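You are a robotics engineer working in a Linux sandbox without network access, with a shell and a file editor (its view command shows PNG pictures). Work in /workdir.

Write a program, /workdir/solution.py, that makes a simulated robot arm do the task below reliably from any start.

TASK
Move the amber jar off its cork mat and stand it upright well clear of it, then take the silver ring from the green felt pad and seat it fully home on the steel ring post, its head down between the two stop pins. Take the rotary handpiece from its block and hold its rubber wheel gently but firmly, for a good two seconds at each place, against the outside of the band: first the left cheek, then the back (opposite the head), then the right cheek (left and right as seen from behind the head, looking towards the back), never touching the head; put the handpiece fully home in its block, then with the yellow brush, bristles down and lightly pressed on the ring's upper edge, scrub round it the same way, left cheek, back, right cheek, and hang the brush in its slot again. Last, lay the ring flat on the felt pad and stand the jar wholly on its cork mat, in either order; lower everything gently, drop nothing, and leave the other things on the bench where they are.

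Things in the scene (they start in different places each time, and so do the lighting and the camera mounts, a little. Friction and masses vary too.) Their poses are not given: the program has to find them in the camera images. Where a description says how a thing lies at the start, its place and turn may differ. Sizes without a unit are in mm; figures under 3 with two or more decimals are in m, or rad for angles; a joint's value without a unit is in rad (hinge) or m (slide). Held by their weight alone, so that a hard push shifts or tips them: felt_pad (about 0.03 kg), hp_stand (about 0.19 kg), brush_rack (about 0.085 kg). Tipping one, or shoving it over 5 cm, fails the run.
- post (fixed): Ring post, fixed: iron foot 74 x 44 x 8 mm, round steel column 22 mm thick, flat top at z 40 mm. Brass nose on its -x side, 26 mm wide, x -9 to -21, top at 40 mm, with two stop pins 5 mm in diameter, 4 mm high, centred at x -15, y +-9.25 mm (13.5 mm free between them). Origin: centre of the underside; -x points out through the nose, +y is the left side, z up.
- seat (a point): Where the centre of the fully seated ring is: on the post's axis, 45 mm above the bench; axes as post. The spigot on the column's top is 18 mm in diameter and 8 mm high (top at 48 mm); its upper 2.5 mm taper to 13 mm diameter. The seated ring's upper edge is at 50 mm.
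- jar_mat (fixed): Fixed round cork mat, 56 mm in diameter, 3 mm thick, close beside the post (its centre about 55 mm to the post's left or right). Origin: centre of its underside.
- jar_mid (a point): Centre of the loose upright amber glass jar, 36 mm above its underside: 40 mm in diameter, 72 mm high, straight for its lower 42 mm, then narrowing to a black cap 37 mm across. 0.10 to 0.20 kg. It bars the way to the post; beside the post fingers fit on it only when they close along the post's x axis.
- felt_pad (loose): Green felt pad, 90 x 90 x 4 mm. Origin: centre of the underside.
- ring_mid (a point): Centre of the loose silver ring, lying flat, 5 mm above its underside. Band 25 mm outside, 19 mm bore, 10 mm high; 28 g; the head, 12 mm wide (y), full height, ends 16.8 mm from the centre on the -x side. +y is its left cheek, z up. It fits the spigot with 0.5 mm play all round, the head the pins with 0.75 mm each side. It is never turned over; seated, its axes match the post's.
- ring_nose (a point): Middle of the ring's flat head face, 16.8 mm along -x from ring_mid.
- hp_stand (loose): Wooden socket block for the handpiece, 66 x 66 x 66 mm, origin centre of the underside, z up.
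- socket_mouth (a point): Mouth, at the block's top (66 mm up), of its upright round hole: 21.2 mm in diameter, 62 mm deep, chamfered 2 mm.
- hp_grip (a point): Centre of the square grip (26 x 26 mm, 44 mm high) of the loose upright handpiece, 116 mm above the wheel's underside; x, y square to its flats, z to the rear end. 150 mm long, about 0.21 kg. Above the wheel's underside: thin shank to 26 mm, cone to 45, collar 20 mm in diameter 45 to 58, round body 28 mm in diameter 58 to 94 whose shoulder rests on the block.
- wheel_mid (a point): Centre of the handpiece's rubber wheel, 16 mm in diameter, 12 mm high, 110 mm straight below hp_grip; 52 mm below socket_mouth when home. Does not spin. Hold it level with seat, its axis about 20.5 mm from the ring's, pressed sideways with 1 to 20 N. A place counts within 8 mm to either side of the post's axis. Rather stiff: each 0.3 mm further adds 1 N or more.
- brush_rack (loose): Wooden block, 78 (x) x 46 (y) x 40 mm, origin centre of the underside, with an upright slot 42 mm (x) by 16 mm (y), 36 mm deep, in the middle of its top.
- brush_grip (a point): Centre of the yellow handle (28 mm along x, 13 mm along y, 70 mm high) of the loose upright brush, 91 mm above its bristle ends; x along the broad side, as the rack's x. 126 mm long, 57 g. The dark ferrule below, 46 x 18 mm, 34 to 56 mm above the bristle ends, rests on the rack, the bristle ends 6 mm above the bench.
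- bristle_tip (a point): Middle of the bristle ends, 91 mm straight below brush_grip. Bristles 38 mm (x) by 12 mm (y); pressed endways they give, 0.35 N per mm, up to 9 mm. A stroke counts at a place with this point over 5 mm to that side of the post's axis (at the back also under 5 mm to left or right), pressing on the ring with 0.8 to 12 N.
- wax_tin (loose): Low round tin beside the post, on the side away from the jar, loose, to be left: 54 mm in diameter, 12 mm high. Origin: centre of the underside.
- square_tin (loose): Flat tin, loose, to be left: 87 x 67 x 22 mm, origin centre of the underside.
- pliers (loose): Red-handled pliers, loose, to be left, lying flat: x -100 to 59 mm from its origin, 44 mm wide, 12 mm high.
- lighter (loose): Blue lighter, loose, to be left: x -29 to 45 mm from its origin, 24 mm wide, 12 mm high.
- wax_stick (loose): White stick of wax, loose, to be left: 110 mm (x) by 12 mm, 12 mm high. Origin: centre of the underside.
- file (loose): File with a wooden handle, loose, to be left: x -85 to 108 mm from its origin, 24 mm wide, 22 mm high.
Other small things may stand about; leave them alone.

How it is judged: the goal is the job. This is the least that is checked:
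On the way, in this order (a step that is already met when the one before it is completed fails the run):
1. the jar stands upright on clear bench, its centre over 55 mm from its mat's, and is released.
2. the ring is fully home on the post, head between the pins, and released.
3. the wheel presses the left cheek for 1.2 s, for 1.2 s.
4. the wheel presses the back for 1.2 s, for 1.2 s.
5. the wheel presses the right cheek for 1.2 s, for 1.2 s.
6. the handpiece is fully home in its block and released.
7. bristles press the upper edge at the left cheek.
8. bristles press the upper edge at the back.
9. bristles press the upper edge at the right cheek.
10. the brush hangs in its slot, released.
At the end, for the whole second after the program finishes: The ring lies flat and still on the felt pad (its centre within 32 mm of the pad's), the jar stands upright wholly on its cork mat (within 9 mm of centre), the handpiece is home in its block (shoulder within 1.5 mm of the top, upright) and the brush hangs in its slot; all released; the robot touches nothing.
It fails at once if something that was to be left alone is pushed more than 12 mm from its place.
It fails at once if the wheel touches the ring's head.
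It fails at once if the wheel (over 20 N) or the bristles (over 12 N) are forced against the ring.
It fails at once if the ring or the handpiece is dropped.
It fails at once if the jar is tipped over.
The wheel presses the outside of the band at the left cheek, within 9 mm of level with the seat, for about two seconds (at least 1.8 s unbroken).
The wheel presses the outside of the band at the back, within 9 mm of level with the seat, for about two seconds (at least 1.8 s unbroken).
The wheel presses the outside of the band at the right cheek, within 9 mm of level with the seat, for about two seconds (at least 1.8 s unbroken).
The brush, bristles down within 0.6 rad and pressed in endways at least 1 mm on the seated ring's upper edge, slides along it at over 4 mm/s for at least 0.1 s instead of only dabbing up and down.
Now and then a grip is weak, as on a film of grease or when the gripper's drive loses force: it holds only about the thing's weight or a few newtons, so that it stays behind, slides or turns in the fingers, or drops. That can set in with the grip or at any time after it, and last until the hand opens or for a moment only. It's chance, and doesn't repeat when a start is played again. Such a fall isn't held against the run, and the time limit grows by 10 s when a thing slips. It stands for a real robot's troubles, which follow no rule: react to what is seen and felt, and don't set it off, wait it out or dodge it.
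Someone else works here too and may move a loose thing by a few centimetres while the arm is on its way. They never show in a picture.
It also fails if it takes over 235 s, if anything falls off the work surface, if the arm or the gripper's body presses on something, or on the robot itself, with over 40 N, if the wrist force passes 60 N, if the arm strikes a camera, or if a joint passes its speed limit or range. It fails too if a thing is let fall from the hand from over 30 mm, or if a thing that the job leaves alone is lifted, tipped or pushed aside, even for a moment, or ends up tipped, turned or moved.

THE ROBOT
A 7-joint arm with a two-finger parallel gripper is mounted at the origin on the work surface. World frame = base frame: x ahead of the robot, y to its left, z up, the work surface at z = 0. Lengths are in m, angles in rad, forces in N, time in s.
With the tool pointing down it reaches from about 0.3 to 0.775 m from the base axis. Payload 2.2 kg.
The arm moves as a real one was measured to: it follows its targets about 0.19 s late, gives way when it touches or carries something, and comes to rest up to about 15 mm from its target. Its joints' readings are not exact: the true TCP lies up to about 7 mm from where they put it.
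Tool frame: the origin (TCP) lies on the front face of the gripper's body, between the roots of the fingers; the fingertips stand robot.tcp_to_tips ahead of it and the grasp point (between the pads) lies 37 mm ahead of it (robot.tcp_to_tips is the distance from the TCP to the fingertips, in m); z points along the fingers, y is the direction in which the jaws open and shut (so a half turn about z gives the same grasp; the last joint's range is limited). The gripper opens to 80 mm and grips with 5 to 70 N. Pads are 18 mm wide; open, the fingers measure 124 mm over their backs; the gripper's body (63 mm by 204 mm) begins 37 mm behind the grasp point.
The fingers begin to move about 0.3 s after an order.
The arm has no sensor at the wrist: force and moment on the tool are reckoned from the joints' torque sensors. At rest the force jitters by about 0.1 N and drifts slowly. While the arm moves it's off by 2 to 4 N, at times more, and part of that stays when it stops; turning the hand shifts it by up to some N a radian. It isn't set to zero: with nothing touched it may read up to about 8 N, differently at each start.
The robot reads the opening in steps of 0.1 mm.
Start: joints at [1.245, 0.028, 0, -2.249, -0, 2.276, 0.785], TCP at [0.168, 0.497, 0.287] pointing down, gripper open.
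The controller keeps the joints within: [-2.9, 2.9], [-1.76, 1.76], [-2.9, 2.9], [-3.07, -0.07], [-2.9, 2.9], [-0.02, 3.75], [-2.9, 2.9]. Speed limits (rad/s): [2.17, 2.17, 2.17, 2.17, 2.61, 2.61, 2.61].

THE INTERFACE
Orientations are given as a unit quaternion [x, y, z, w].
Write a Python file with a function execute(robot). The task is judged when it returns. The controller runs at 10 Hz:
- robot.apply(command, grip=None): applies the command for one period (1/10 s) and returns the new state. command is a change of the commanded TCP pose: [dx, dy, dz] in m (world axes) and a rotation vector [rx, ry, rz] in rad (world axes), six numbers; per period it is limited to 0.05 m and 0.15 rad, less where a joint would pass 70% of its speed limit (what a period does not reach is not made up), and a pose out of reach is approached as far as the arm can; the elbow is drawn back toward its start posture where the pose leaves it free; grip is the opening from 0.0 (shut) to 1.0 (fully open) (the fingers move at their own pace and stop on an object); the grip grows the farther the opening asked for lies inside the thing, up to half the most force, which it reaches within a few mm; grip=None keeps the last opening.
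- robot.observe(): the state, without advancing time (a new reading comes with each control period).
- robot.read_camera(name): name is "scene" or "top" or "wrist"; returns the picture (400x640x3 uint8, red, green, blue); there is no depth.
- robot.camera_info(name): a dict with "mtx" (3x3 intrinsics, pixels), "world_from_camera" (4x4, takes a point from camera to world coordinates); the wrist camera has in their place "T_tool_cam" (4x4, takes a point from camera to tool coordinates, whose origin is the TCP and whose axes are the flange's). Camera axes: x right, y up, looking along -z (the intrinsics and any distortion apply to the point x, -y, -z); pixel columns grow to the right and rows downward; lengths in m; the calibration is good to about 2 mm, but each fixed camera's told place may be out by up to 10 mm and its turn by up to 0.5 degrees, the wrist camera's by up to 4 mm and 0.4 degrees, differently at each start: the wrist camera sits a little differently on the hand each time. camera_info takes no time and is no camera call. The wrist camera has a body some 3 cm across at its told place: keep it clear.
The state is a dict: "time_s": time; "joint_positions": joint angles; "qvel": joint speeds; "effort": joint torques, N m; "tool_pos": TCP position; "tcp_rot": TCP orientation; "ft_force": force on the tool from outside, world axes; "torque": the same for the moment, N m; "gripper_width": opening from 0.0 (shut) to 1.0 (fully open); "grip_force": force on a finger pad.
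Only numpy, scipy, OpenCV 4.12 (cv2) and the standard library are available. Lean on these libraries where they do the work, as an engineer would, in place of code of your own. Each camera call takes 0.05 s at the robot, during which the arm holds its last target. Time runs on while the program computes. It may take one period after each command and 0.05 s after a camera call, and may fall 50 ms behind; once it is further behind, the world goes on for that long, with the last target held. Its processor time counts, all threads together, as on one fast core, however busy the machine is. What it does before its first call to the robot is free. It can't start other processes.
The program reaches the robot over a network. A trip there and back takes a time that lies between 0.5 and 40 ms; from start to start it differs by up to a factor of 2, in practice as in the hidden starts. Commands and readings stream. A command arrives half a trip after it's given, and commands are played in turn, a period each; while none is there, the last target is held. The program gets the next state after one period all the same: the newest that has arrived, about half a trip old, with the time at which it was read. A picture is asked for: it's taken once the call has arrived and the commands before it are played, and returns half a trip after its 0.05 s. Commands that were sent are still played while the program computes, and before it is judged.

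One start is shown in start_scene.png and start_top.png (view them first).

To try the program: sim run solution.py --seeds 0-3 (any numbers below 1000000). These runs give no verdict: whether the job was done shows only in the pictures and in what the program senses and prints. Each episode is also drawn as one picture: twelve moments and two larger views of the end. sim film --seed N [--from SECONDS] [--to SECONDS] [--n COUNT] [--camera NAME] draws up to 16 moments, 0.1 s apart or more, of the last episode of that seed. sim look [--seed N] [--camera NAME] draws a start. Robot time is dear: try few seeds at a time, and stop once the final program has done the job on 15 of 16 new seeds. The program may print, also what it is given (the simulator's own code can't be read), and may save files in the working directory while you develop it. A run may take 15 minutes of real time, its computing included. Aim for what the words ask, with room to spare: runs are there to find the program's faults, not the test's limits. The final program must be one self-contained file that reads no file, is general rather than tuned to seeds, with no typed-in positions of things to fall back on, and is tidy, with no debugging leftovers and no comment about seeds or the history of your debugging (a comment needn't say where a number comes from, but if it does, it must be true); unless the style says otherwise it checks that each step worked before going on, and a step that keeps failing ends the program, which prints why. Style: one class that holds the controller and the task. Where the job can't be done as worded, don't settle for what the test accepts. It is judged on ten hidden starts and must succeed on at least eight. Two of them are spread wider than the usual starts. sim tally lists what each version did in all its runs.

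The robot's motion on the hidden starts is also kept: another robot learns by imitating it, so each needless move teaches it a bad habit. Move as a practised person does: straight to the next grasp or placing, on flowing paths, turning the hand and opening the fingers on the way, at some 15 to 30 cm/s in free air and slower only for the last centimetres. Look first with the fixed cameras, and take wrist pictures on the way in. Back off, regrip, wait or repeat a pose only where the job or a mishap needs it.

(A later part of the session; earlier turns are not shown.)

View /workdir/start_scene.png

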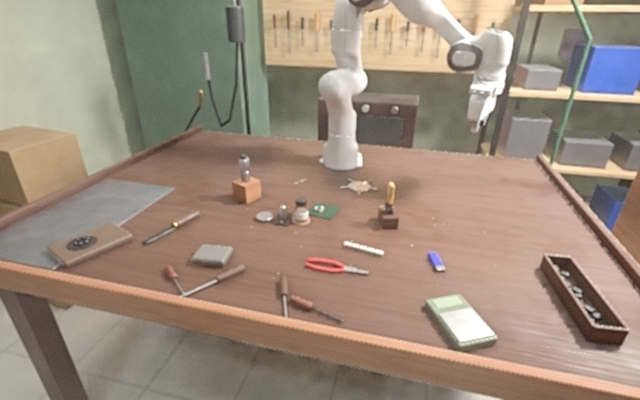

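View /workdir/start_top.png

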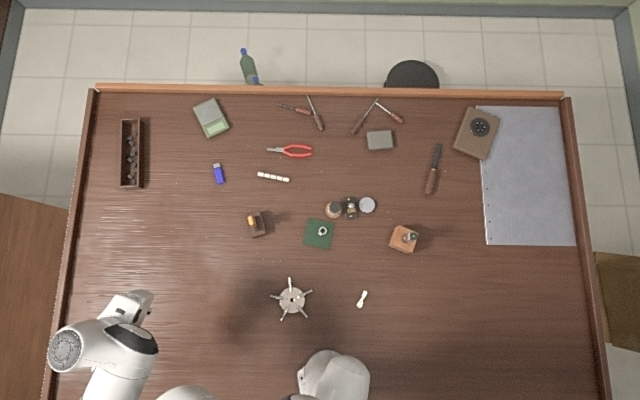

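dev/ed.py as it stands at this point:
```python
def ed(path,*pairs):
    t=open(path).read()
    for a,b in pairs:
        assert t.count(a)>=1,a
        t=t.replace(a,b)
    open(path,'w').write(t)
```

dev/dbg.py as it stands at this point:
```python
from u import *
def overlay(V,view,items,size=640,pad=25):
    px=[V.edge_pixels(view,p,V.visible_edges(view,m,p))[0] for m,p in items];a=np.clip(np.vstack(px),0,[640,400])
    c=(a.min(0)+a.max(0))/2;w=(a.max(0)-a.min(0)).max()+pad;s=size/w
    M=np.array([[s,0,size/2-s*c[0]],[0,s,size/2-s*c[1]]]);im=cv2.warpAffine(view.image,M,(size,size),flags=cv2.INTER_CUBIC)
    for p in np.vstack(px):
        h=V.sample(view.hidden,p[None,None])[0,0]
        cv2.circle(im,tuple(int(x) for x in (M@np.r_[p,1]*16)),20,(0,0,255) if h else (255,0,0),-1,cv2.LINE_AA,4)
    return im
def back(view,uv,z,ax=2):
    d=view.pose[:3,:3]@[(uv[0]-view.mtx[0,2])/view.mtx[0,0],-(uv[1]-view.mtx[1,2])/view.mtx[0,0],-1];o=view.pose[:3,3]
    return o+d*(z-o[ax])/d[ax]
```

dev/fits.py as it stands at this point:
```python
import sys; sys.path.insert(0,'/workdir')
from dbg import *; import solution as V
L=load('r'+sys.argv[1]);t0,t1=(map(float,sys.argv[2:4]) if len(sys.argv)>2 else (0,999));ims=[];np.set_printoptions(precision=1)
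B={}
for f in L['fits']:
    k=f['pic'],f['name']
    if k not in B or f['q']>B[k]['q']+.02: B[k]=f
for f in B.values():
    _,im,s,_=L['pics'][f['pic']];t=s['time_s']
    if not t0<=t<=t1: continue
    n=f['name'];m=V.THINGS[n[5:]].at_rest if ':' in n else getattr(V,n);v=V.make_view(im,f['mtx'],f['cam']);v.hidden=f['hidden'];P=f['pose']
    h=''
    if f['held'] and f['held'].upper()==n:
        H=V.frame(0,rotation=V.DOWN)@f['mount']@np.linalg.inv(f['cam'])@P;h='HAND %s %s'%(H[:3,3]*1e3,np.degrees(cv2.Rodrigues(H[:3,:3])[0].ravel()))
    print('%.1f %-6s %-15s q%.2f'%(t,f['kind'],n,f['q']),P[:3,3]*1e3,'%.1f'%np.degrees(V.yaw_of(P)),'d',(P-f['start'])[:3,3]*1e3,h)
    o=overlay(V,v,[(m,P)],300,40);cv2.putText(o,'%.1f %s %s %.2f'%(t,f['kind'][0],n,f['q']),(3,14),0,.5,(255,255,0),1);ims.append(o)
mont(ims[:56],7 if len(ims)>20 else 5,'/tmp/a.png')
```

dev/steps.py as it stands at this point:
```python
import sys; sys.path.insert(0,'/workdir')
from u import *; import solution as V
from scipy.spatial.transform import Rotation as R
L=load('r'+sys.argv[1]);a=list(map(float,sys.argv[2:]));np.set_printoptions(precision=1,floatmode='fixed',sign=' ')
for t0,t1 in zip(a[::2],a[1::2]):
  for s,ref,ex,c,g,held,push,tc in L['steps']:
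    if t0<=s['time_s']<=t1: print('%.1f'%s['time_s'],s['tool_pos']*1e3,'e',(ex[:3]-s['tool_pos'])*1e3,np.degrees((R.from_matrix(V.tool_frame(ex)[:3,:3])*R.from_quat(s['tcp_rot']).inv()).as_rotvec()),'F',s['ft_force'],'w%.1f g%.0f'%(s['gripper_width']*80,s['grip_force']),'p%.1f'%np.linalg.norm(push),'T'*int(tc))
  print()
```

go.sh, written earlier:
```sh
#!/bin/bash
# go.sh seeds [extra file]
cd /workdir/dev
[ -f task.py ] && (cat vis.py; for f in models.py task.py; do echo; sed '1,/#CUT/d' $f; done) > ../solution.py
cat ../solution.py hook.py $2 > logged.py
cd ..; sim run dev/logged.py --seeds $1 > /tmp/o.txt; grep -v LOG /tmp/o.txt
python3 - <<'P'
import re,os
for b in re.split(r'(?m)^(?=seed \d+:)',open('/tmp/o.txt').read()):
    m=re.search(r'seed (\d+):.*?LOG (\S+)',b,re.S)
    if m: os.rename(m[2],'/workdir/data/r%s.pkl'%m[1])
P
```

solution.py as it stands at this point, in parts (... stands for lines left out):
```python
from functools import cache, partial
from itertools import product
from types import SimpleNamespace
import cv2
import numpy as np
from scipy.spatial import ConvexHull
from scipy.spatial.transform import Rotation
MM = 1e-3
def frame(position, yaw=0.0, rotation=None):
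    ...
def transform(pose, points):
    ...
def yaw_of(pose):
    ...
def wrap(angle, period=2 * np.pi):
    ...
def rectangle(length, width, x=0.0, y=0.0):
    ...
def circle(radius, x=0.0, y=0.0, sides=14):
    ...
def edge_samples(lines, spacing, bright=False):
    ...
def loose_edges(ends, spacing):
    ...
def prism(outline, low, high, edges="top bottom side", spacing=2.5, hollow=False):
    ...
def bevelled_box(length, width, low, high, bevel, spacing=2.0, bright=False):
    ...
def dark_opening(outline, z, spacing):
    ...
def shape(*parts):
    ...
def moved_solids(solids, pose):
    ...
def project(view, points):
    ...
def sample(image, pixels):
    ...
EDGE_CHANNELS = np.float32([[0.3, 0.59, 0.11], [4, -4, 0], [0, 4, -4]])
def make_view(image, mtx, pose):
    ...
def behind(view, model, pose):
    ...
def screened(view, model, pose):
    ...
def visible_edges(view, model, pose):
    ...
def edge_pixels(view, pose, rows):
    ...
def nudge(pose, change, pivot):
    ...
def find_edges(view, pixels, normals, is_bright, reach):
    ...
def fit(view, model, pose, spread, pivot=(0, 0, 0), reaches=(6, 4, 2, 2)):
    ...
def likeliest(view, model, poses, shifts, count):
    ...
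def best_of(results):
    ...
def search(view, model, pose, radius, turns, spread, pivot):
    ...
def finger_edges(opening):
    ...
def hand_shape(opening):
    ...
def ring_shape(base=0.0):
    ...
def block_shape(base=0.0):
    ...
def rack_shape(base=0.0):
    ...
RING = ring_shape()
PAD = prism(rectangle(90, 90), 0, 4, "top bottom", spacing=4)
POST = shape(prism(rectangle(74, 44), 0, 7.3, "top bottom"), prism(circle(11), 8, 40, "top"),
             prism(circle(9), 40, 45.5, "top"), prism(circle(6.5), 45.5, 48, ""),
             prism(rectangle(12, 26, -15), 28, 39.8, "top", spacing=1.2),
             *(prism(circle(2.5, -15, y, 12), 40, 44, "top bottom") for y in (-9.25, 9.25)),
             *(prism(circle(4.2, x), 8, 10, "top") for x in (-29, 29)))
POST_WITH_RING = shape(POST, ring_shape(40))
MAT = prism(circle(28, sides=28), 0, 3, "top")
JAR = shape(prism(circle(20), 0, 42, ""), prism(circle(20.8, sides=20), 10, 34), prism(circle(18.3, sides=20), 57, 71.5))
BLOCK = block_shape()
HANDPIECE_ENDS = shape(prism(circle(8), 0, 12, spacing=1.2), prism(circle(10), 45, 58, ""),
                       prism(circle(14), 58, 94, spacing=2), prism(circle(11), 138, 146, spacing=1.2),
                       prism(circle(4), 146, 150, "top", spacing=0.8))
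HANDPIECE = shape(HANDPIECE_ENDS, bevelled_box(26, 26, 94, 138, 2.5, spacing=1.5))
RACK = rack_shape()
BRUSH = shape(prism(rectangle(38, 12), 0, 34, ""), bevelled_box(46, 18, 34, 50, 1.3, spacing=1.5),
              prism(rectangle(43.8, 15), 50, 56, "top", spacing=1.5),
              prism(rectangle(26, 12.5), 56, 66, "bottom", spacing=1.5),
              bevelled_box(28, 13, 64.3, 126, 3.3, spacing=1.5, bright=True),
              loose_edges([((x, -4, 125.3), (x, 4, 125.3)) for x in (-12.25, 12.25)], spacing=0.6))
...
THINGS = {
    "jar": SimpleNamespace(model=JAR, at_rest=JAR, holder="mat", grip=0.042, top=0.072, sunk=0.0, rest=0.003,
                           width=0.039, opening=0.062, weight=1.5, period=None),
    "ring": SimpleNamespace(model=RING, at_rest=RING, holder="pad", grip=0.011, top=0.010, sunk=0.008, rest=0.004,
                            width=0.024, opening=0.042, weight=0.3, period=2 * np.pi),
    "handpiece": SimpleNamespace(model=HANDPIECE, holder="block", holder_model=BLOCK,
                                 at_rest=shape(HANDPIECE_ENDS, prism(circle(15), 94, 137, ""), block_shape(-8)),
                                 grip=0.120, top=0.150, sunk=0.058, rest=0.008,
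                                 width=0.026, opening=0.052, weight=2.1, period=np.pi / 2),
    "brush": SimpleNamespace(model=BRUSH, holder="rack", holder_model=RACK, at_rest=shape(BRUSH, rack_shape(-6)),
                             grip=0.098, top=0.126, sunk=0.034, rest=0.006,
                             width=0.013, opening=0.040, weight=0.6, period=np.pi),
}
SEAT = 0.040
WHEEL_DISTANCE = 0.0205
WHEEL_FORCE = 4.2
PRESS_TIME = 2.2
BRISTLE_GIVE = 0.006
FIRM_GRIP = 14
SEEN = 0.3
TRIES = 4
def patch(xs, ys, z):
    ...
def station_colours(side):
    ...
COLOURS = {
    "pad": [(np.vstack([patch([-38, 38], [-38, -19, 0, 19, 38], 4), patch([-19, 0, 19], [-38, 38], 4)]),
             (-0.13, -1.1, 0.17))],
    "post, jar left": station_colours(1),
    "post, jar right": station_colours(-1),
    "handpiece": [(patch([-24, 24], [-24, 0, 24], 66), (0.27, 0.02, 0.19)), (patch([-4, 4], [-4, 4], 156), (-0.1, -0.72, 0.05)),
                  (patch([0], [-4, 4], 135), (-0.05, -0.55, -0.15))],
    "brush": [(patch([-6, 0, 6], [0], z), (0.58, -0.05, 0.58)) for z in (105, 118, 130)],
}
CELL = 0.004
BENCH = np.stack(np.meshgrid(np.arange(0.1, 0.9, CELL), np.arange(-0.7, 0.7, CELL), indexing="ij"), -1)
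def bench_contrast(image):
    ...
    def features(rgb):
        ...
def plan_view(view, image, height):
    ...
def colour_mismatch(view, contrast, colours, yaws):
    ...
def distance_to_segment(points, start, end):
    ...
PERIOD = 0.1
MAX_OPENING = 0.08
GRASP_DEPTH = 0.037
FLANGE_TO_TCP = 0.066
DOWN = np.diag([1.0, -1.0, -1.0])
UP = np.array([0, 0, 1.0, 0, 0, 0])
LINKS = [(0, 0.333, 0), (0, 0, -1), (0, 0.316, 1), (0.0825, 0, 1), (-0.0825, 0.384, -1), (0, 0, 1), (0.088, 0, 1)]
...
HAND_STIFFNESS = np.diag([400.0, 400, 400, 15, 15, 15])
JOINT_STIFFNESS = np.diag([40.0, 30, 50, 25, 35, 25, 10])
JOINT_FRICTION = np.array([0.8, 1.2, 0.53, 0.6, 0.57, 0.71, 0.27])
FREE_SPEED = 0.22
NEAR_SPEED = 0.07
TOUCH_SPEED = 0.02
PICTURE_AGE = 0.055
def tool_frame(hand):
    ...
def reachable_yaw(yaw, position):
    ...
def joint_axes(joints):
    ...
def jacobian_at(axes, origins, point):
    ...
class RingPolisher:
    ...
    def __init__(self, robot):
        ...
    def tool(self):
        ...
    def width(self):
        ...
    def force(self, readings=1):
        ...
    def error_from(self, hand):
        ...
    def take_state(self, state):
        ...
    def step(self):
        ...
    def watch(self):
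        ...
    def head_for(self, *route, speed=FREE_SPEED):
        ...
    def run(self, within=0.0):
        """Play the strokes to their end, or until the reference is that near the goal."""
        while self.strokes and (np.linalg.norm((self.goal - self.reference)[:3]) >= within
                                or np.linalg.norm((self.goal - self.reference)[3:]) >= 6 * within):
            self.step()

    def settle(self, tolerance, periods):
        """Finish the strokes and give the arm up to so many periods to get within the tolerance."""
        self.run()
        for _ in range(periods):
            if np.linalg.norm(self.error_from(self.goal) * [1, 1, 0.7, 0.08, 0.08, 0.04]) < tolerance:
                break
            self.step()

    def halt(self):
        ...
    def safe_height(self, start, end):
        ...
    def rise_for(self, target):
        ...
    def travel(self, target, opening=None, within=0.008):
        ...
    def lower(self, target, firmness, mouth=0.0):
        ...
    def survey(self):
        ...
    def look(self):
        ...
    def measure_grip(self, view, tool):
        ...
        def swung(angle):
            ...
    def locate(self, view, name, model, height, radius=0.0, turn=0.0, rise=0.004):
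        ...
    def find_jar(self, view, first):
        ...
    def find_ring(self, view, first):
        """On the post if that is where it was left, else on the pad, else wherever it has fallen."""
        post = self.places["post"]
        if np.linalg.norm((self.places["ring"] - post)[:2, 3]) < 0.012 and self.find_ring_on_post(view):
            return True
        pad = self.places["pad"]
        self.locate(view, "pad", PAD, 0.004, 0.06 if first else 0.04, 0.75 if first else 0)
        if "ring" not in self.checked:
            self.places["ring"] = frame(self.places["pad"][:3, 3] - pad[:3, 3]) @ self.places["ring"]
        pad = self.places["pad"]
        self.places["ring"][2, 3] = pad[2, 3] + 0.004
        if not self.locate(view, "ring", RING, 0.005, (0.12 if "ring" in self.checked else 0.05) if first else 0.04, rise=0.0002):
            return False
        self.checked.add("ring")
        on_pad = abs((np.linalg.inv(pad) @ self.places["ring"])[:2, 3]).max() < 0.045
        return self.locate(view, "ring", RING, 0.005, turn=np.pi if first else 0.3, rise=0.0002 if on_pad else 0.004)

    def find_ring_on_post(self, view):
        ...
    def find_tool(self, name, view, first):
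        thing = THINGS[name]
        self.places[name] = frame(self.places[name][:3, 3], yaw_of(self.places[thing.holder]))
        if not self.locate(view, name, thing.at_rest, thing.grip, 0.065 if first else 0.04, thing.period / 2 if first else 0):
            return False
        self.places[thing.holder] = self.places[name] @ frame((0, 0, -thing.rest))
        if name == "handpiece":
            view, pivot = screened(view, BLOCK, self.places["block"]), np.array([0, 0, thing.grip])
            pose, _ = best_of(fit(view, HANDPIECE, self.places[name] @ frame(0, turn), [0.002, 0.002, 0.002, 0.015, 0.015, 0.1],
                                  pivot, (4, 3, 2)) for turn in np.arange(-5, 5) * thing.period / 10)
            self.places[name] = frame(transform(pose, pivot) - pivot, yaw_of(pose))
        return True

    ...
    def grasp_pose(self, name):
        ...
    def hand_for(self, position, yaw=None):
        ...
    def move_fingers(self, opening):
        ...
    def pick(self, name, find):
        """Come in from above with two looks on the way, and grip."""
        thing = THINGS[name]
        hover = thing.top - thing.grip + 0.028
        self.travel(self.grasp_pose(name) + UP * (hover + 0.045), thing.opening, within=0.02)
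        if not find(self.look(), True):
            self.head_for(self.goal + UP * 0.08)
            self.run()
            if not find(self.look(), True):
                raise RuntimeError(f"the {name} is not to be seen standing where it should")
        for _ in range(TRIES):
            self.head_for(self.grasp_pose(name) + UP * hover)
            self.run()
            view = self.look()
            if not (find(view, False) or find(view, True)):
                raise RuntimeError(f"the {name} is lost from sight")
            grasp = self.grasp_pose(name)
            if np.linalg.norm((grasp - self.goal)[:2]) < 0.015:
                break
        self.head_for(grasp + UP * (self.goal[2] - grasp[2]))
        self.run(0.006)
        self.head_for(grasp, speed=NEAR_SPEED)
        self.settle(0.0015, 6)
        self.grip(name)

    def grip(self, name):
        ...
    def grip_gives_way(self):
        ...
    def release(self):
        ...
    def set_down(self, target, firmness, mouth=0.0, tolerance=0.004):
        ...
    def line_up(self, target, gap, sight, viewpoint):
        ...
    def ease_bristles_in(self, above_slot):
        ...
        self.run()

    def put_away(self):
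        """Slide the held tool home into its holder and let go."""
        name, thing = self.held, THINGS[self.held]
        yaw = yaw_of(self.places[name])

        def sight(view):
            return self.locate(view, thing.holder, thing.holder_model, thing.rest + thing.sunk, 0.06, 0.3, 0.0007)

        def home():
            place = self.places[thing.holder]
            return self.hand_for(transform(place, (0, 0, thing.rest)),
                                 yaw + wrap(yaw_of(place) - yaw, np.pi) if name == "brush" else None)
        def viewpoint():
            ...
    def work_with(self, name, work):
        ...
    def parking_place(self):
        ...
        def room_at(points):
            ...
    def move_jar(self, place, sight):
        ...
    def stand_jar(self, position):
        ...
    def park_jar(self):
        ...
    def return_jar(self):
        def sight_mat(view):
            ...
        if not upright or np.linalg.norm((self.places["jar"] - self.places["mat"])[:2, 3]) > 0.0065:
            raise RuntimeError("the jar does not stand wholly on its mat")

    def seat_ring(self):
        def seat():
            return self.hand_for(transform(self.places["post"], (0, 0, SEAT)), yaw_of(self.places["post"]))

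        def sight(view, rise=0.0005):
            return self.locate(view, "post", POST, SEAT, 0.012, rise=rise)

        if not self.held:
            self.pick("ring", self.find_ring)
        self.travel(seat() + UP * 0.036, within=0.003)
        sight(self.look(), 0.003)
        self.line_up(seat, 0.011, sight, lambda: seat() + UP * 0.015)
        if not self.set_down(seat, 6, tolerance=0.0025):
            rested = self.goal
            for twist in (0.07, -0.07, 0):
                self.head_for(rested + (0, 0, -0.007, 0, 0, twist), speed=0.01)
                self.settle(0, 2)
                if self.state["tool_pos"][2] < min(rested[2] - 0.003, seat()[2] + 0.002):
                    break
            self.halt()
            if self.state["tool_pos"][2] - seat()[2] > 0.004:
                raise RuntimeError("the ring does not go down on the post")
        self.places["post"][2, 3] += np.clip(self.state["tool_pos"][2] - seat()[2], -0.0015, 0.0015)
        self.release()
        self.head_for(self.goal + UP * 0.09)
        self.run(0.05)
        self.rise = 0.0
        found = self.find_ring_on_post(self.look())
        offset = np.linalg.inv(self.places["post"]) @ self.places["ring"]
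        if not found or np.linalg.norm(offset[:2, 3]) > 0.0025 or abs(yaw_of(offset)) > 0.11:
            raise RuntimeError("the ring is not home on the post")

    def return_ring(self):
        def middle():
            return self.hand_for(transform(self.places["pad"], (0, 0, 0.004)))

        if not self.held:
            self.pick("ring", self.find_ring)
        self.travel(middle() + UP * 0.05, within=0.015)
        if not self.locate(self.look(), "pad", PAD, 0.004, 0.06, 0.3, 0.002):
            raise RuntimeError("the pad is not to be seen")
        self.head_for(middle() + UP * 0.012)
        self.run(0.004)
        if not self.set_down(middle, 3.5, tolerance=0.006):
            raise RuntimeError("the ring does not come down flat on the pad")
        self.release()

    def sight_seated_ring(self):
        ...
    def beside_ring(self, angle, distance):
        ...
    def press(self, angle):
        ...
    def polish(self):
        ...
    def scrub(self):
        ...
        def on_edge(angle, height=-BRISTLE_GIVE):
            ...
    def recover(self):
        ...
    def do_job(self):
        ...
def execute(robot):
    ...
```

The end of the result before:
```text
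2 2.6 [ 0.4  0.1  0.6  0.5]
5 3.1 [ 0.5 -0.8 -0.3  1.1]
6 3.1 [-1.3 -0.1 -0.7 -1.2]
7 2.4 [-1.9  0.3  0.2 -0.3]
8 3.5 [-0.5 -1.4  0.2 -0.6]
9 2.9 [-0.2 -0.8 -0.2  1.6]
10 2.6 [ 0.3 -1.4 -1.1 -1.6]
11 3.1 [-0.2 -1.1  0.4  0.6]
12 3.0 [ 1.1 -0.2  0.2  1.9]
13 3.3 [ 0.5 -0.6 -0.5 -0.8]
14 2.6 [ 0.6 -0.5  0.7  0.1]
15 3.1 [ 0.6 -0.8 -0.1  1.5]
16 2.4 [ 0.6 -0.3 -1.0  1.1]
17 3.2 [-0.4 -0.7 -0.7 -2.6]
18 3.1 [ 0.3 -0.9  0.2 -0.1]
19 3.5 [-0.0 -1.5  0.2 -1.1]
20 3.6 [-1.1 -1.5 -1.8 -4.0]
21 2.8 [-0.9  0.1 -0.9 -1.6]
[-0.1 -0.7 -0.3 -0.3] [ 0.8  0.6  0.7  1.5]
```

```bash
cd /workdir/dev; python3 - <<'E'
from ed import ed
ed('task.py',('''        def sight(view, rise=0.0005):
            return self.locate(view, "post", POST, SEAT, 0.012, rise=rise)''','''        def sight(view):
            return self.locate(view, "post", POST, SEAT, 0.018, rise=0.0003)'''),
('''        self.travel(seat() + UP * 0.036, within=0.003)
        sight(self.look(), 0.003)''','''        self.travel(seat() + UP * 0.036, within=0.003)
        sight(self.look())'''))
E
cat > mv.py <<'E'
import sys; sys.path.insert(0,'/workdir')
from dbg import *; import solution as V
np.set_printoptions(precision=1);Q={}
for r in sys.argv[1:]:
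    L=load('r'+r);B={}
    for f in L['fits']:
        k=f['pic'],f['name']
        if k not in B or f['q']>B[k]['q']+.02: B[k]=f
    for f in B.values():
        d=(f['pose']-f['start'])[:3,3]*1e3;Q.setdefault((f['name'],f['held']),[]).append((round(f['q'],2),r))
        if np.linalg.norm(d)>17: print(r,'%.1f'%L['pics'][f['pic']][2]['time_s'],f['name'],'%.2f'%f['q'],d)
for k,v in Q.items(): print(k,sorted(v)[:3],sorted(v)[len(v)//2][0])
E
python3 mv.py 1 2 5 6 7 8 9 10 11 12 13 14 15 16 17 18 19 20 21
```

```text
1 3.5 POST 0.64 [ 14.1 -16.6   1.5]
7 48.6 rest:brush 0.66 [ -3.4 -17.6  -4.5]
11 3.2 POST 0.50 [20.8 -5.7  3.5]
14 3.1 POST 0.50 [ 11.6 -12.6   3.3]
17 3.2 POST 0.53 [ 21.  -16.2   2.5]
19 3.2 POST 0.50 [  6.5 -17.1   3.7]
19 18.5 RING 0.63 [ -0.6   0.2 -38.5]
('POST', None) [(0.42, '15'), (0.43, '21'), (0.44, '11')] 0.59
('JAR', None) [(0.51, '15'), (0.56, '19'), (0.57, '11')] 0.69
('JAR', 'jar') [(0.46, '1'), (0.51, '1'), (0.52, '1')] 0.6
('PAD', None) [(0.57, '19'), (0.7, '19'), (0.72, '5')] 0.81
('RING', None) [(0.37, '19'), (0.45, '11'), (0.45, '15')] 0.75
('RING', 'ring') [(0.48, '15'), (0.49, '12'), (0.5, '15')] 0.59
('POST', 'ring') [(0.45, '15'), (0.47, '9'), (0.48, '12')] 0.58
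('rest:handpiece', None) [(0.48, '11'), (0.5, '15'), (0.52, '19')] 0.66
('HANDPIECE', None) [(0.38, '11'), (0.39, '15'), (0.39, '19')] 0.61
('HANDPIECE', 'handpiece') [(0.3, '7'), (0.32, '14'), (0.32, '21')] 0.47
('POST_WITH_RING', 'handpiece') [(0.53, '19'), (0.55, '11'), (0.58, '16')] 0.64
('BLOCK', 'handpiece') [(0.61, '17'), (0.65, '1'), (0.65, '14')] 0.75
('rest:brush', None) [(0.49, '6'), (0.52, '5'), (0.54, '11')] 0.66
('BRUSH', 'brush') [(0.43, '5'), (0.46, '5'), (0.5, '6')] 0.59
('POST_WITH_RING', 'brush') [(0.44, '15'), (0.54, '11'), (0.59, '21')] 0.64
('RACK', 'brush') [(0.39, '15'), (0.41, '5'), (0.43, '6')] 0.59
('PAD', 'ring') [(0.47, '19'), (0.61, '15'), (0.63, '16')] 0.76
('MAT', 'jar') [(0.76, '15'), (0.81, '7'), (0.82, '19')] 0.88
('MAT', None) [(0.81, '7'), (0.83, '16'), (0.84, '2')] 0.92
```

```bash
cd /workdir/dev; python3 fits.py 8 9 16;python3 fits.py 11 9 20;python3 fits.py 15 9 23; python3 fits.py 19 | grep -E "RING|POST |PAD"; python3 steps.py 19 16.5 19.5
```

View /tmp/a.png

```text
12.4 fit    PAD             q0.91 [448.  -49.    2.9] 13.4 d [-5.7  1.  -0.8] 
12.4 fit    RING            q0.80 [445.9 -52.5   6.9] -30.3 d [ 0.  -0.1 -0. ] 
13.3 fit    PAD             q0.84 [446.5 -46.3   1.2] 13.0 d [-1.5  2.6 -1.7] 
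13.3 fit    RING            q0.81 [444.2 -49.7   5.2] -31.1 d [-1.6  2.8 -0. ] 
15.0 fit    RING            q0.66 [443.3 -48.9   6. ] -31.0 d [-1.1  0.5  0.9] HAND [ -1.8  -0.1 -47. ] [-0.  -0.3  0.3]
11.0 fit    PAD             q0.74 [439.4  93.2   2.3] 15.2 d [-5.1  2.8 -1.2] 
11.0 fit    RING            q0.75 [436.7  94.    6.3] 1.7 d [-2.7  0.8 -0. ] 
11.8 fit    PAD             q0.78 [438.5  96.3   1.6] 15.9 d [-1.   3.1 -0.7] 
11.8 fit    RING            q0.78 [435.9  97.3   5.5] 2.3 d [-0.8  3.2 -0. ] 
13.4 fit    RING            q0.63 [434.9  97.    6. ] 2.3 d [-1.1 -0.1  0.5] HAND [ -1.9  -0.1 -47.7] [-0.   0.3 -0.1]
15.0 fit    RING            q0.56 [602.5  56.6  80.6] -16.4 d [ 0.5 -0.2  0.2] HAND [ -1.4  -0.1 -47.5] [-0.  -0.6 -0.7]
15.0 search POST            q0.53 [616.1  57.3   3.8] -17.4 d [-4.4  2.9  0.3] 
15.8 fit    RING            q0.59 [617.1  56.2  60.7] -17.7 d [ 0.1 -0.1  0.2] HAND [ -1.2  -0.1 -47.4] [-0.  -0.8 -0.6]
15.8 search POST            q0.65 [614.   56.9   3.6] -17.5 d [-2.1 -0.6 -0.1] 
18.4 fit    POST            q0.65 [614.1  57.6   3.1] -17.3 d [ 0.   0.6 -0.1] 
18.4 search RING            q0.57 [613.5  57.9  43.1] -19.0 d [-0.6  0.1  0. ] 
19.7 search rest:handpiece  q0.48 [465.4 296.6  13. ] 18.4 d [-3.1  2.2  1.5] 
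19.7 fit    HANDPIECE       q0.38 [462.9 297.9  12.8] 21.8 d [-1.9  1.2 -0.2] 
10.7 fit    PAD             q0.79 [445.7  24.2   3.3] -4.0 d [0.4 2.4 0.3] 
10.7 search RING            q0.63 [455.   22.3   7.3] 20.5 d [-0.   0.1 -0. ] 
11.5 fit    PAD             q0.85 [446.1  26.7   2.1] -2.5 d [ 0.4  2.5 -1.2] 
11.5 fit    RING            q0.78 [456.   25.6   6.1] 21.5 d [ 1.1  3.3 -0. ] 
13.2 fit    RING            q0.61 [455.8  24.6   6.3] 21.1 d [-0.5 -0.3  0.2] HAND [ -1.3  -0.1 -47.6] [-0.   0.5 -0.5]
14.8 fit    PAD             q0.81 [447.1  26.5   4.8] -2.9 d [ 1.  -0.2  2.7] 
14.8 fit    RING            q0.79 [457.4  24.7   8.8] 21.4 d [-0.5 -1.2 -0. ] 
15.6 fit    PAD             q0.83 [446.5  27.    2.6] -2.9 d [-0.6  0.5 -2.2] 
15.6 fit    RING            q0.80 [456.9  25.3   6.6] 21.3 d [-0.4  0.6 -0. ] 
17.1 fit    RING            q0.63 [456.   24.7   6.4] 20.6 d [-1.  -0.5 -0.1] HAND [ -1.7  -0.1 -47.8] [-0.   0.4 -0.7]
18.6 fit    RING            q0.50 [591.3  33.1  80.3] -13.3 d [-0.1 -0.  -0. ] HAND [ -1.8  -0.1 -47.8] [-0.   0.4  0.4]
18.6 search POST            q0.45 [606.4  38.2   4.6] -16.8 d [-2.9  4.5  1.5] 
19.3 fit    RING            q0.54 [607.3  37.3  61.5] -17.1 d [ 0.2 -0.1  0.1] HAND [ -1.6  -0.  -47.7] [-0.   0.1  0.1]
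19.3 fit    POST            q0.52 [605.3  37.7   4.6] -16.1 d [-1.2 -0.7 -0. ] 
21.9 fit    POST            q0.60 [605.4  37.8   3.2] -16.5 d [0.1 0.1 0.1] 
21.9 search RING            q0.55 [603.8  38.5  43.3] -17.3 d [-1.6  0.6  0. ] 
3.2 search POST            q0.50 [614.5  26.9   3.7] -16.3 d [  6.5 -17.1   3.7] 
11.1 search PAD             q0.70 [452.1 -83.2   1.8] -11.6 d [-10.2   1.9  -1.9] 
11.1 search RING            q0.61 [449.1 -76.6   5.8] 12.7 d [-3.1  6.6  0. ] 
11.9 fit    PAD             q0.82 [451.3 -80.4   0.9] -10.6 d [-0.8  2.8 -0.9] 
11.9 fit    RING            q0.79 [448.6 -73.6   4.9] 14.3 d [-0.6  2.6 -0. ] 
13.6 fit    RING            q0.65 [448.6 -74.1   6. ] 13.6 d [-0.  -0.1  1.2] HAND [ -0.7  -0.1 -46.7] [-0.   0.1 -0.8]
15.1 fit    RING            q0.61 [598.6  20.3  81.1] -14.2 d [ 0.8 -0.2  0.7] HAND [  0.1  -0.1 -46. ] [-0.  -0.4 -1.1]
15.1 search POST            q0.50 [608.7  31.7   2.4] -16.7 d [-5.6  4.8 -1.3] 
16.0 fit    RING            q0.61 [609.4  31.6  58.2] -16.4 d [ 0.  -0.   0.1] HAND [  0.2  -0.  -45.9] [-0.  -0.4 -0.9]
16.0 search POST            q0.65 [606.4  29.9   2.3] -16.3 d [-2.2 -1.9 -0.1] 
18.5 fit    POST            q0.66 [606.8  30.2   3.2] -16.2 d [ 0.4  0.3 -0.3] 
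18.5 search RING            q0.63 [606.3  30.5   4.7] -17.7 d [ -0.6   0.2 -38.5] 
25.1 fit    POST_WITH_RING  q0.53 [610.6  30.8   3.2] -17.8 d [ 3.7  0.5 -0. ] 
26.1 fit    POST_WITH_RING  q0.66 [609.9  27.2   3.1] -16.4 d [-0.8 -3.6 -0.1] 
31.4 fit    POST_WITH_RING  q0.58 [608.6  27.    3. ] -16.6 d [-1.4 -0.3 -0.1] 
36.6 fit    POST_WITH_RING  q0.61 [607.1  28.    3. ] -17.6 d [-1.4  0.8 -0. ] 
54.0 fit    POST_WITH_RING  q0.62 [611.   25.9   3. ] -16.8 d [ 3.9 -2.3  0. ] 
66.3 fit    POST            q0.48 [612.8  26.2   3. ] -16.5 d [ 1.8 -0.  -0. ] 
66.3 search RING            q0.37 [610.5  27.3  43. ] -19.3 d [-2.2  1.  -0. ] 
66.3 fit    PAD             q0.57 [459.1 -89.6   0.7] -11.7 d [ 7.8 -9.2 -0.2] 
67.2 search POST            q0.68 [608.5  26.2   3. ] -16.5 d [-4.3 -0.1 -0. ] 
67.2 search RING            q0.79 [608.   26.7  43. ] -20.6 d [-0.4  0.5 -0. ] 
68.3 fit    POST            q0.47 [609.3  28.3   2.9] -16.4 d [ 1.   2.2 -0. ] 
68.3 search RING            q0.68 [607.4  29.8  42.9] -20.1 d [-2.   1.3 -0. ] 
69.8 fit    RING            q0.59 [606.1  31.1  43.5] -19.9 d [-1.6  0.5  0.6] HAND [ -1.7  -0.1 -48.7] [-0.  -0.9  0.2]
71.2 fit    RING            q0.59 [497.1 -62.1  65.3] -19.7 d [-0.4  0.1 -0.5] HAND [ -2.1  -0.1 -49.2] [-0.  -1.2  0.5]
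71.2 search PAD             q0.47 [449.7 -83.9   1.5] -11.4 d [-9.4  5.7  0.7] 
16.5 [ 606.3   30.4   99.6] e [ 0.3 -0.2  0.2] [-0.2 -0.1  0.4] F [-1.2 -3.8  3.6] w23.3 g35 p0.0 
16.6 [ 606.4   30.3   99.6] e [ 0.0 -0.2 -0.2] [-0.1 -0.1  0.2] F [-1.2 -3.4  3.6] w23.3 g35 p0.0 
16.7 [ 606.4   30.2   99.3] e [-0.1 -0.2 -0.9] [ 0.0  0.0  0.1] F [-1.0 -3.6  4.0] w23.3 g35 p0.0 
16.8 [ 606.3   30.1   97.6] e [ 0.0 -0.1 -0.7] [ 0.1  0.0 -0.0] F [-2.2 -3.7  4.2] w23.3 g35 p0.0 
16.9 [ 606.0   30.1   95.4] e [ 0.3 -0.2 -0.3] [ 0.1  0.0 -0.1] F [-1.5 -2.9  6.8] w23.3 g35 p0.0 
17.0 [ 605.9   31.0   94.0] e [ 0.4 -1.1 -0.9] [-0.0  0.1 -0.1] F [-1.2 -3.9  4.6] w23.3 g35 p0.0 
17.1 [ 605.7   31.1   92.1] e [ 0.5 -1.2 -1.0] [-0.0  0.1 -0.1] F [-0.8 -4.1  4.9] w23.3 g35 p0.0 
17.2 [ 605.8   31.1   90.1] e [ 0.5 -1.2 -1.0] [-0.1  0.1 -0.2] F [-0.8 -3.2  4.8] w23.3 g35 p0.0 
17.3 [ 606.1   31.0   89.5] e [ 0.1 -1.1 -2.3] [-0.0  0.2 -0.2] F [-2.2 -3.4  7.7] w23.3 g35 p0.0 
17.4 [ 606.2   31.0   89.5] e [ 0.1 -1.1 -4.3] [-0.1  0.2 -0.2] F [-2.9 -3.4  8.4] w23.3 g35 p0.0 T
17.5 [ 606.2   31.0   89.4] e [ 0.1 -1.1 -6.2] [-0.1  0.2 -0.2] F [-3.2 -3.7  9.8] w23.3 g35 p0.0 T
17.6 [ 606.3   31.0   89.4] e [-0.1 -0.0  0.0] [-0.1  0.2 -0.1] F [-3.9 -3.8 11.5] w23.3 g35 p0.0 T
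17.7 [ 606.5   31.2   89.5] e [-0.3 -0.2 -0.1] [-0.0  0.2 -0.1] F [-2.8 -4.2  6.5] w23.3 g35 p0.0 T
17.8 [ 606.5   31.3   89.5] e [-0.3 -0.3 -0.1] [ 0.0  0.2 -0.0] F [-2.5 -4.6  5.9] w23.3 g35 p0.0 T
17.9 [ 606.4   31.3   89.4] e [-0.3 -0.3  0.0] [ 0.1  0.2 -0.0] F [-1.5 -4.6  4.0] w27.4 g0 p0.0 T
18.0 [ 606.2   31.2   88.9] e [ 0.0 -0.2  0.5] [ 0.0  0.1 -0.0] F [-1.9 -4.8  3.8] w36.5 g0 p0.0 T
18.1 [ 605.9   30.9   88.6] e [ 0.3  0.0  0.8] [ 0.0  0.1 -0.0] F [-1.7 -4.8  3.4] w41.3 g0 p0.0 
18.2 [ 605.9   30.8   89.1] e [ 0.3  0.2  2.1] [ 0.0 -0.0 -0.0] F [-1.4 -5.0  2.8] w41.9 g0 p0.0 
18.3 [ 606.3   30.9   93.9] e [-0.1  0.1  3.1] [ 0.0 -0.1  0.0] F [-1.4 -5.1  1.4] w41.9 g0 p0.0 
18.4 [ 607.5   31.1  104.9] e [-1.3 -0.1  2.4] [ 0.0 -0.1  0.0] F [-1.6 -4.9  1.8] w41.9 g0 p0.0 
18.6 [ 609.8   31.7  131.1] e [-3.6 -0.7 -4.4] [ 0.0  0.1 -0.0] F [-0.4 -5.5  3.3] w41.9 g0 p0.0 
18.7 [ 609.1   30.4  143.6] e [-3.4 -1.1 -3.3] [ 0.0  0.1  0.1] F [-0.0 -3.5  2.3] w41.9 g0 p0.0 
18.8 [ 606.7   23.8  156.9] e [-2.8 -0.5  1.7] [ 0.1 -0.1  0.1] F [-2.2 -3.7  1.9] w41.9 g0 p0.0 
18.9 [ 603.9   11.0  173.9] e [-3.3  1.2  5.4] [ 0.1 -0.2  0.2] F [-0.0 -3.4  2.6] w46.0 g0 p0.0 
19.0 [600.4  -6.3 193.8] e [-4.7  2.4  5.2] [ 0.0 -0.1  0.3] F [-1.2 -4.0  3.0] w51.2 g0 p0.0 
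19.1 [595.1 -27.1 214.0] e [-5.6  2.7  2.8] [-0.0  0.0  0.4] F [-0.7 -3.9  2.8] w51.9 g0 p0.0 
19.2 [587.6 -50.9 232.7] e [-5.3  2.6  0.1] [ 0.0  0.1  0.4] F [-0.5 -2.6  2.7] w52.0 g0 p0.0 
19.3 [578.5 -77.2 248.9] e [-4.1  2.5 -2.0] [ 0.1  0.1  0.5] F [-1.1 -1.9  5.8] w52.0 g0 p0.0 
19.4 [ 568.4 -105.1  260.4] e [-2.4  2.5 -2.2] [ 0.1  0.1  0.5] F [-1.1 -2.5  5.5] w52.0 g0 p0.0 
19.5 [ 558.6 -133.7  266.6] e [-1.2  2.6 -1.1] [ 0.2  0.4  0.5] F [-0.4 -4.2  4.5] w52.0 g0 p0.0
```

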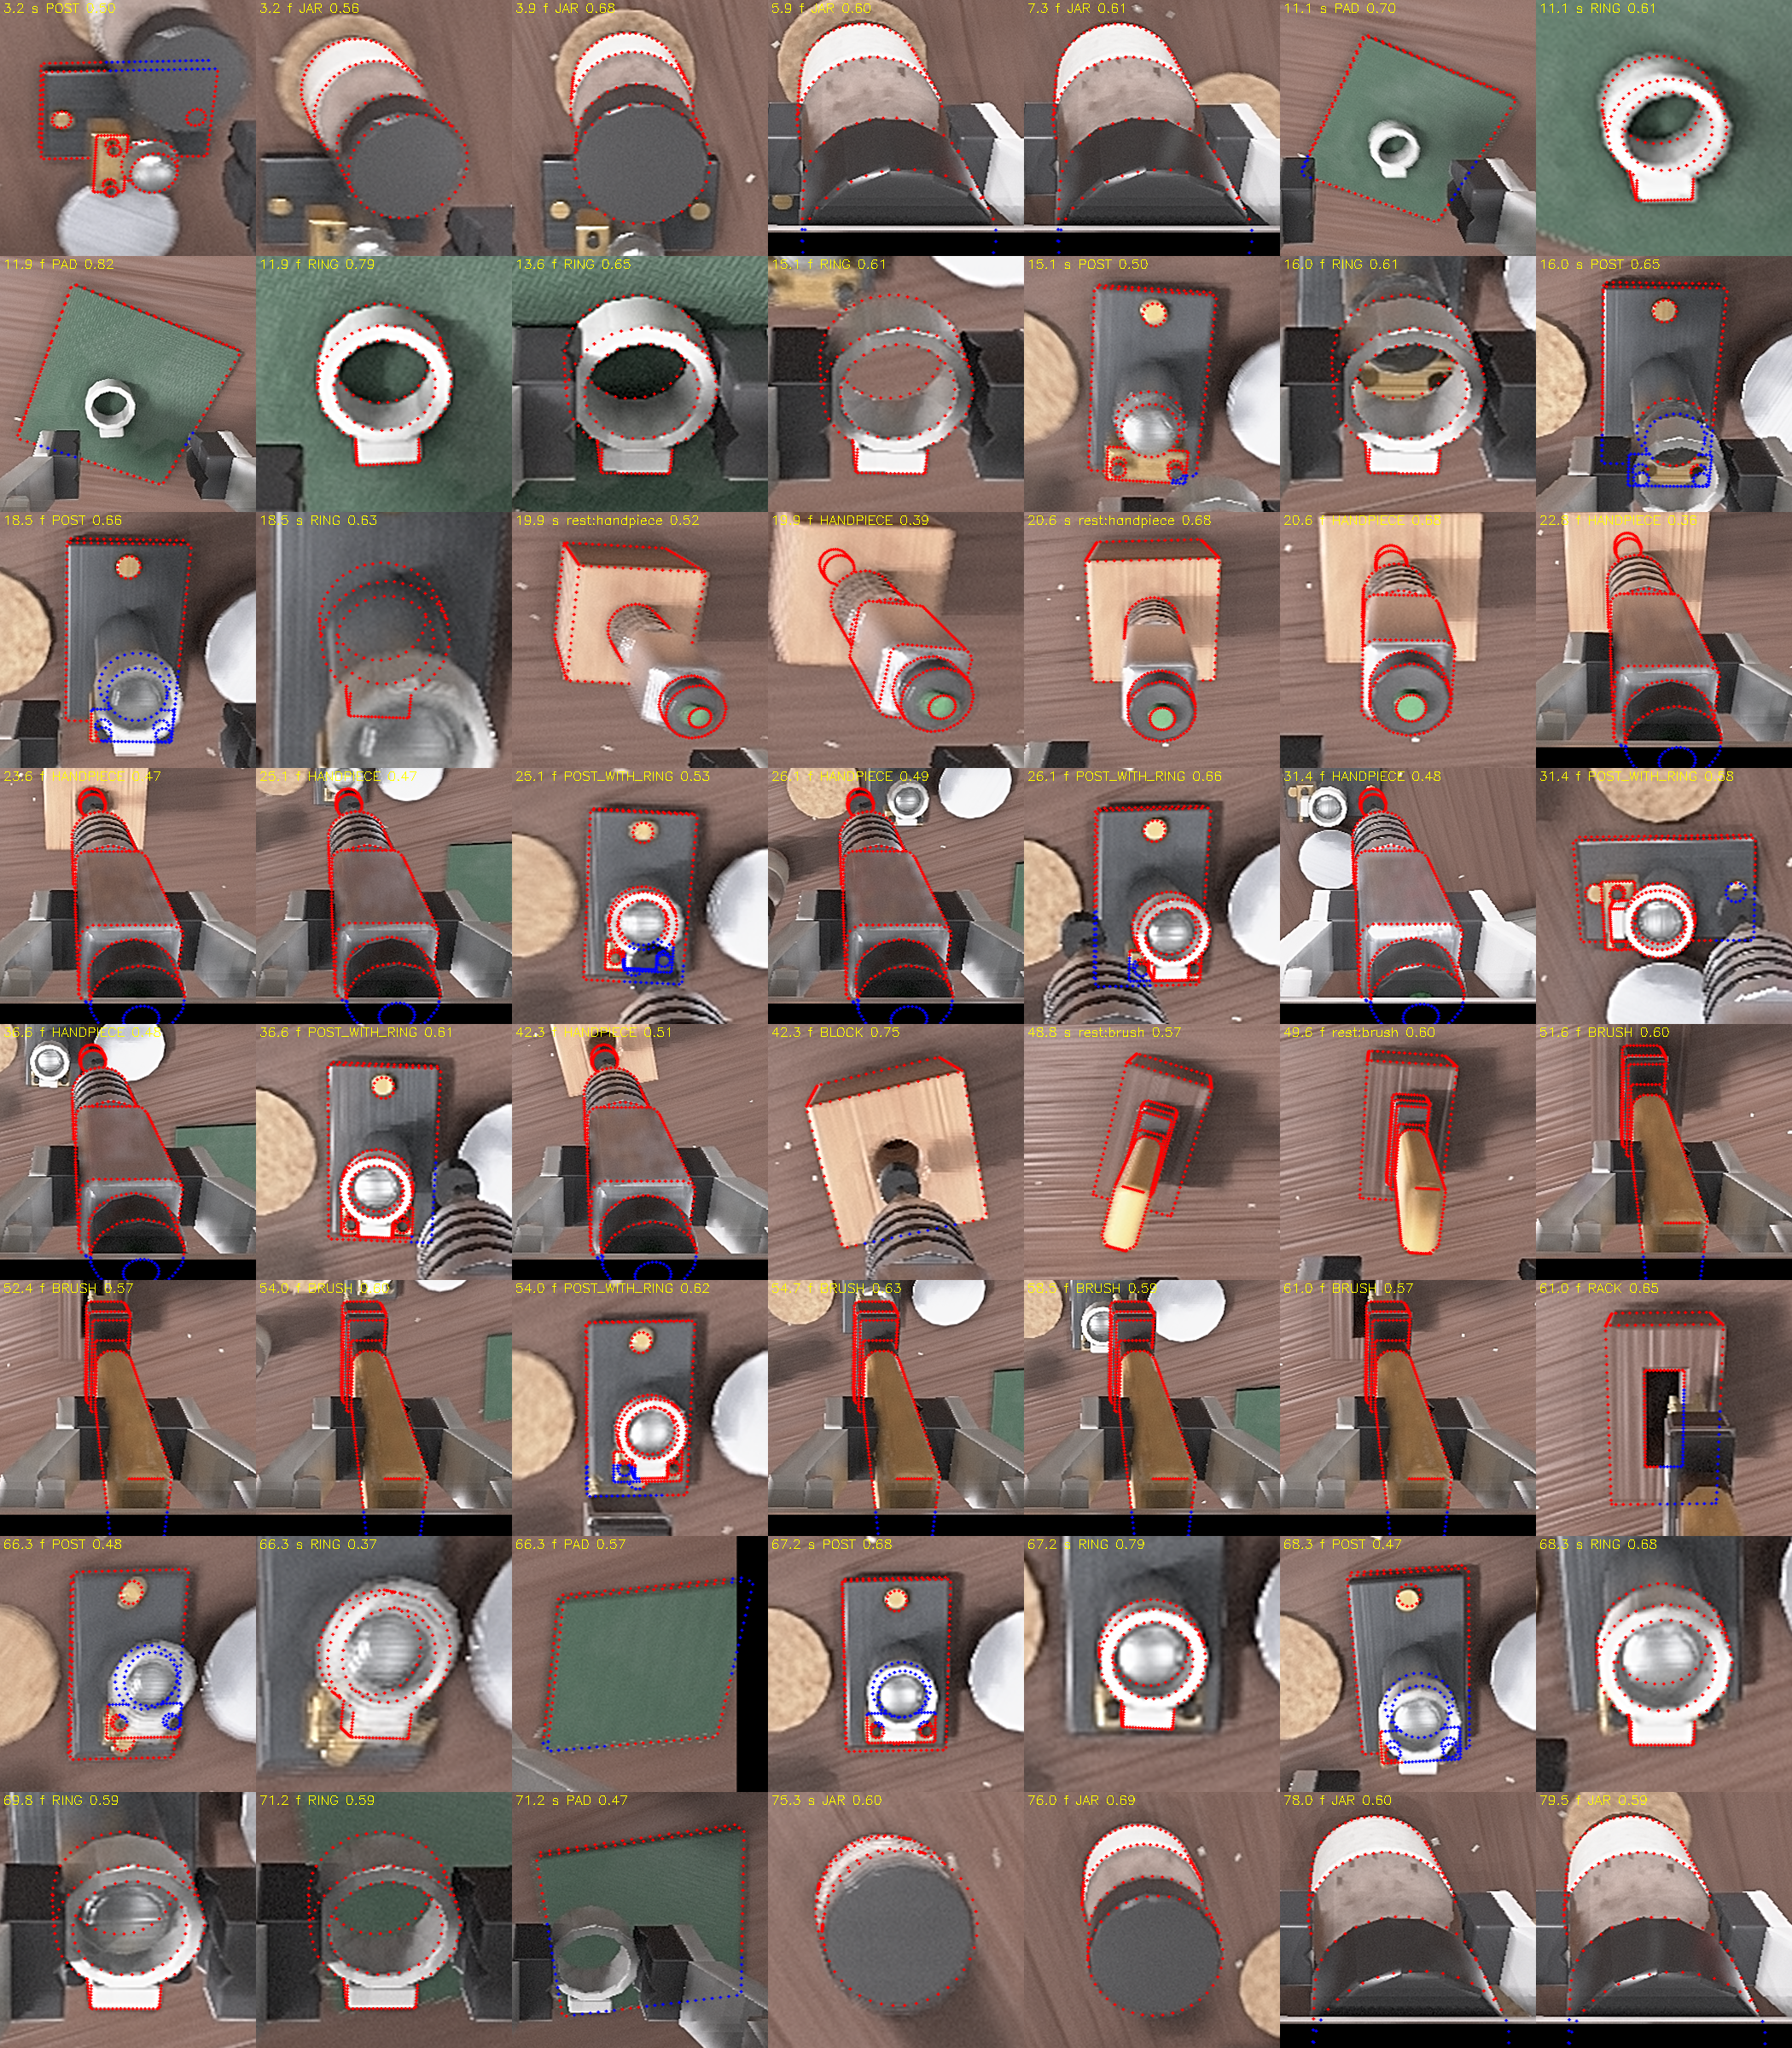

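```bash
cd /workdir/dev; python3 - <<'E'
from ed import ed
ed('task.py',('''thing.opening, within=0.02)
        if not find(self.look(), True):
''','''thing.opening, within=0.012)
        if not any(find(self.look(), True) for _ in range(2)):
'''),
('''        self.head_for(self.goal + UP * 0.09)
        self.run(0.05)
        self.rise = 0.0
        found =''','''        self.step()
        found ='''),
('thing.period / 2 if first else 0)','thing.period / 2 if first else 0.3)'),('0.75 if first else 0)','0.75 if first else 0.3)'),
('UP * 0.05, within=0.015)','UP * 0.05)'))
E
cat > inj1.py <<'E'

_rg=np.random.default_rng()
def _shift(o,names):
    a=_rg.uniform(0,6.28);d=.035*np.array([np.cos(a),np.sin(a),0]);_print('shift',names,d)
    for n in names: o.places[n]=frame(d)@o.places[n]
_pick=RingPolisher.pick
def _p(self,name,find):
    if name=='jar' and 'post' in self.checked: _shift(self,['jar'])
    if name=='ring' and 'ring' not in self.checked: _shift(self,['ring','pad'])
    if name in('handpiece','brush'): _shift(self,[name,THINGS[name].holder])
    _pick(self,name,find)
    if name=='ring' and self.done: _shift(self,['pad'])
RingPolisher.pick=_p
_put=RingPolisher.put_away
def _pa(self): _shift(self,[THINGS[self.held].holder]);_put(self)
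RingPolisher.put_away=_pa
E
cat > inj2.py <<'E'

def tamper(o,g):
    if o.held=='ring' and 'd' not in _S and 0.09<np.linalg.norm((o.tool-o.places['post'])[:2,3])<0.125 and o.tool[2,3]>.08: _S['d']=o.state['time_s']
    if o.held=='ring' and 'd' not in _S and o.tool[2,3]>.06: _S['d']=o.state['time_s']
    if o.state['time_s']-_S.get('d',-9)<.15: return .4
    return g
_lu=RingPolisher.line_up
def _lu2(self,target,gap,sight,vp):
    def s(v):
        r=sight(v)
        if self.held=='brush' and 'brush' in self.done: self.places['rack']=self.places['rack']@frame((0,.0032,0))
        return r
    _lu(self,target,gap,s,vp)
RingPolisher.line_up=_lu2
_lk=RingPolisher.look
def _lk2(self):
    v=_lk(self);k=self.held;_S[k]=_S.get(k,0)+1
    if (k,_S[k]) in (('jar',1),('brush',2)): self.state=dict(self.state,grip_force=3.)
    return v
RingPolisher.look=_lk2
_pr=RingPolisher.press
def _pr2(self,a):
    r=_pr(self,a);_S['p']=_S.get('p',0)+1;return r and _S['p']!=2
RingPolisher.press=_pr2
E
./go.sh 20,22 inj1.py; ./go.sh 23,24 inj2.py
```

```text
undefined set() unused {'total'}
seed 20: ran (85.15 s, 1.54 s of it while the program computed)
  peaks (forces smoothed over 0.04 s; joint_speed as a share of its limit): {'wrist_N': 8.21, 'joint_speed': 0.46}
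  printed:
    shift ['ring', 'pad'] [-0.0261  0.0233  0.    ]
    shift ['handpiece', 'block'] [-0.0008  0.035   0.    ]
    shift ['block'] [ 0.0071 -0.0343  0.    ]
    shift ['brush', 'rack'] [-0.0159 -0.0312  0.    ]
    shift ['rack'] [-0.0347  0.0049  0.    ]
    shift ['pad'] [-0.0109  0.0332  0.    ]
    shift ['jar'] [ 0.0215 -0.0276  0.    ]
    [83.8] The job is done.
    jar@9 +0.8 | ring@18 +0.6 | hand@48 +0.2 | brus@67 -0.0 | ring@74 -1.3 | jar@82 +0.7
seed 22: ran (28.07 s, 0.87 s of it while the program computed)
  peaks (forces smoothed over 0.04 s; joint_speed as a share of its limit): {'wrist_N': 21.17, 'joint_speed': 0.41}
  printed:
    shift ['ring', 'pad'] [-0.0017 -0.035   0.    ]
    [12.6] Trying again: the hand ran into something.
    shift ['ring', 'pad'] [0.0286 0.0201 0.    ]
    [17.2] Trying again: the fingers did not close properly on the ring.
    [22.0] Trying again: the fingers did not close properly on the ring.
    [26.7] Stopped: the fingers did not close properly on the ring.
    jar@9 +0.2
seed 20 drawn, picture: /workdir/pics/film_52_20.png
seed 22 drawn, picture: /workdir/pics/film_52_22.png
2 run
undefined set() unused {'total'}
seed 23: ran (120.48 s, 2.1 s of it while the program computed)
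  peaks (forces smoothed over 0.04 s; joint_speed as a share of its limit): {'wrist_N': 8.45, 'joint_speed': 0.58}
  printed:
    [7.0] The grip on the jar is weak; gripping it anew.
    [17.1] Trying again: the ring slipped out of the fingers.
    [44.9] The handpiece is not held firmly; gripping it anew.
    [81.0] The brush is not held firmly; gripping it anew.
    [119.1] The job is done.
    jar@11 +1.9 | ring@26 +2.6 | hand@51 +0.5 | hand@74 +0.3 | brus@84 -0.2 | brus@99 +24.3 | brus@102 +0.2 | ring@110 -1.2 | jar@118 +2.4
seed 24: ran (118.32 s, 2.07 s of it while the program computed)
  peaks (forces smoothed over 0.04 s; joint_speed as a share of its limit): {'wrist_N': 8.87, 'joint_speed': 0.55}
  printed:
    [6.5] The grip on the jar is weak; gripping it anew.
    [17.4] Trying again: the ring slipped out of the fingers.
    [43.5] The handpiece is not held firmly; gripping it anew.
    [80.2] The brush is not held firmly; gripping it anew.
    [116.9] The job is done.
    jar@11 +2.1 | ring@26 +0.9 | hand@49 +0.1 | hand@73 -1.3 | brus@83 -0.2 | brus@100 -0.1 | ring@107 -1.1 | jar@116 +1.0
seed 23 drawn, picture: /workdir/pics/film_54_23.png
seed 24 drawn, picture: /workdir/pics/film_54_24.png
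2 run
```

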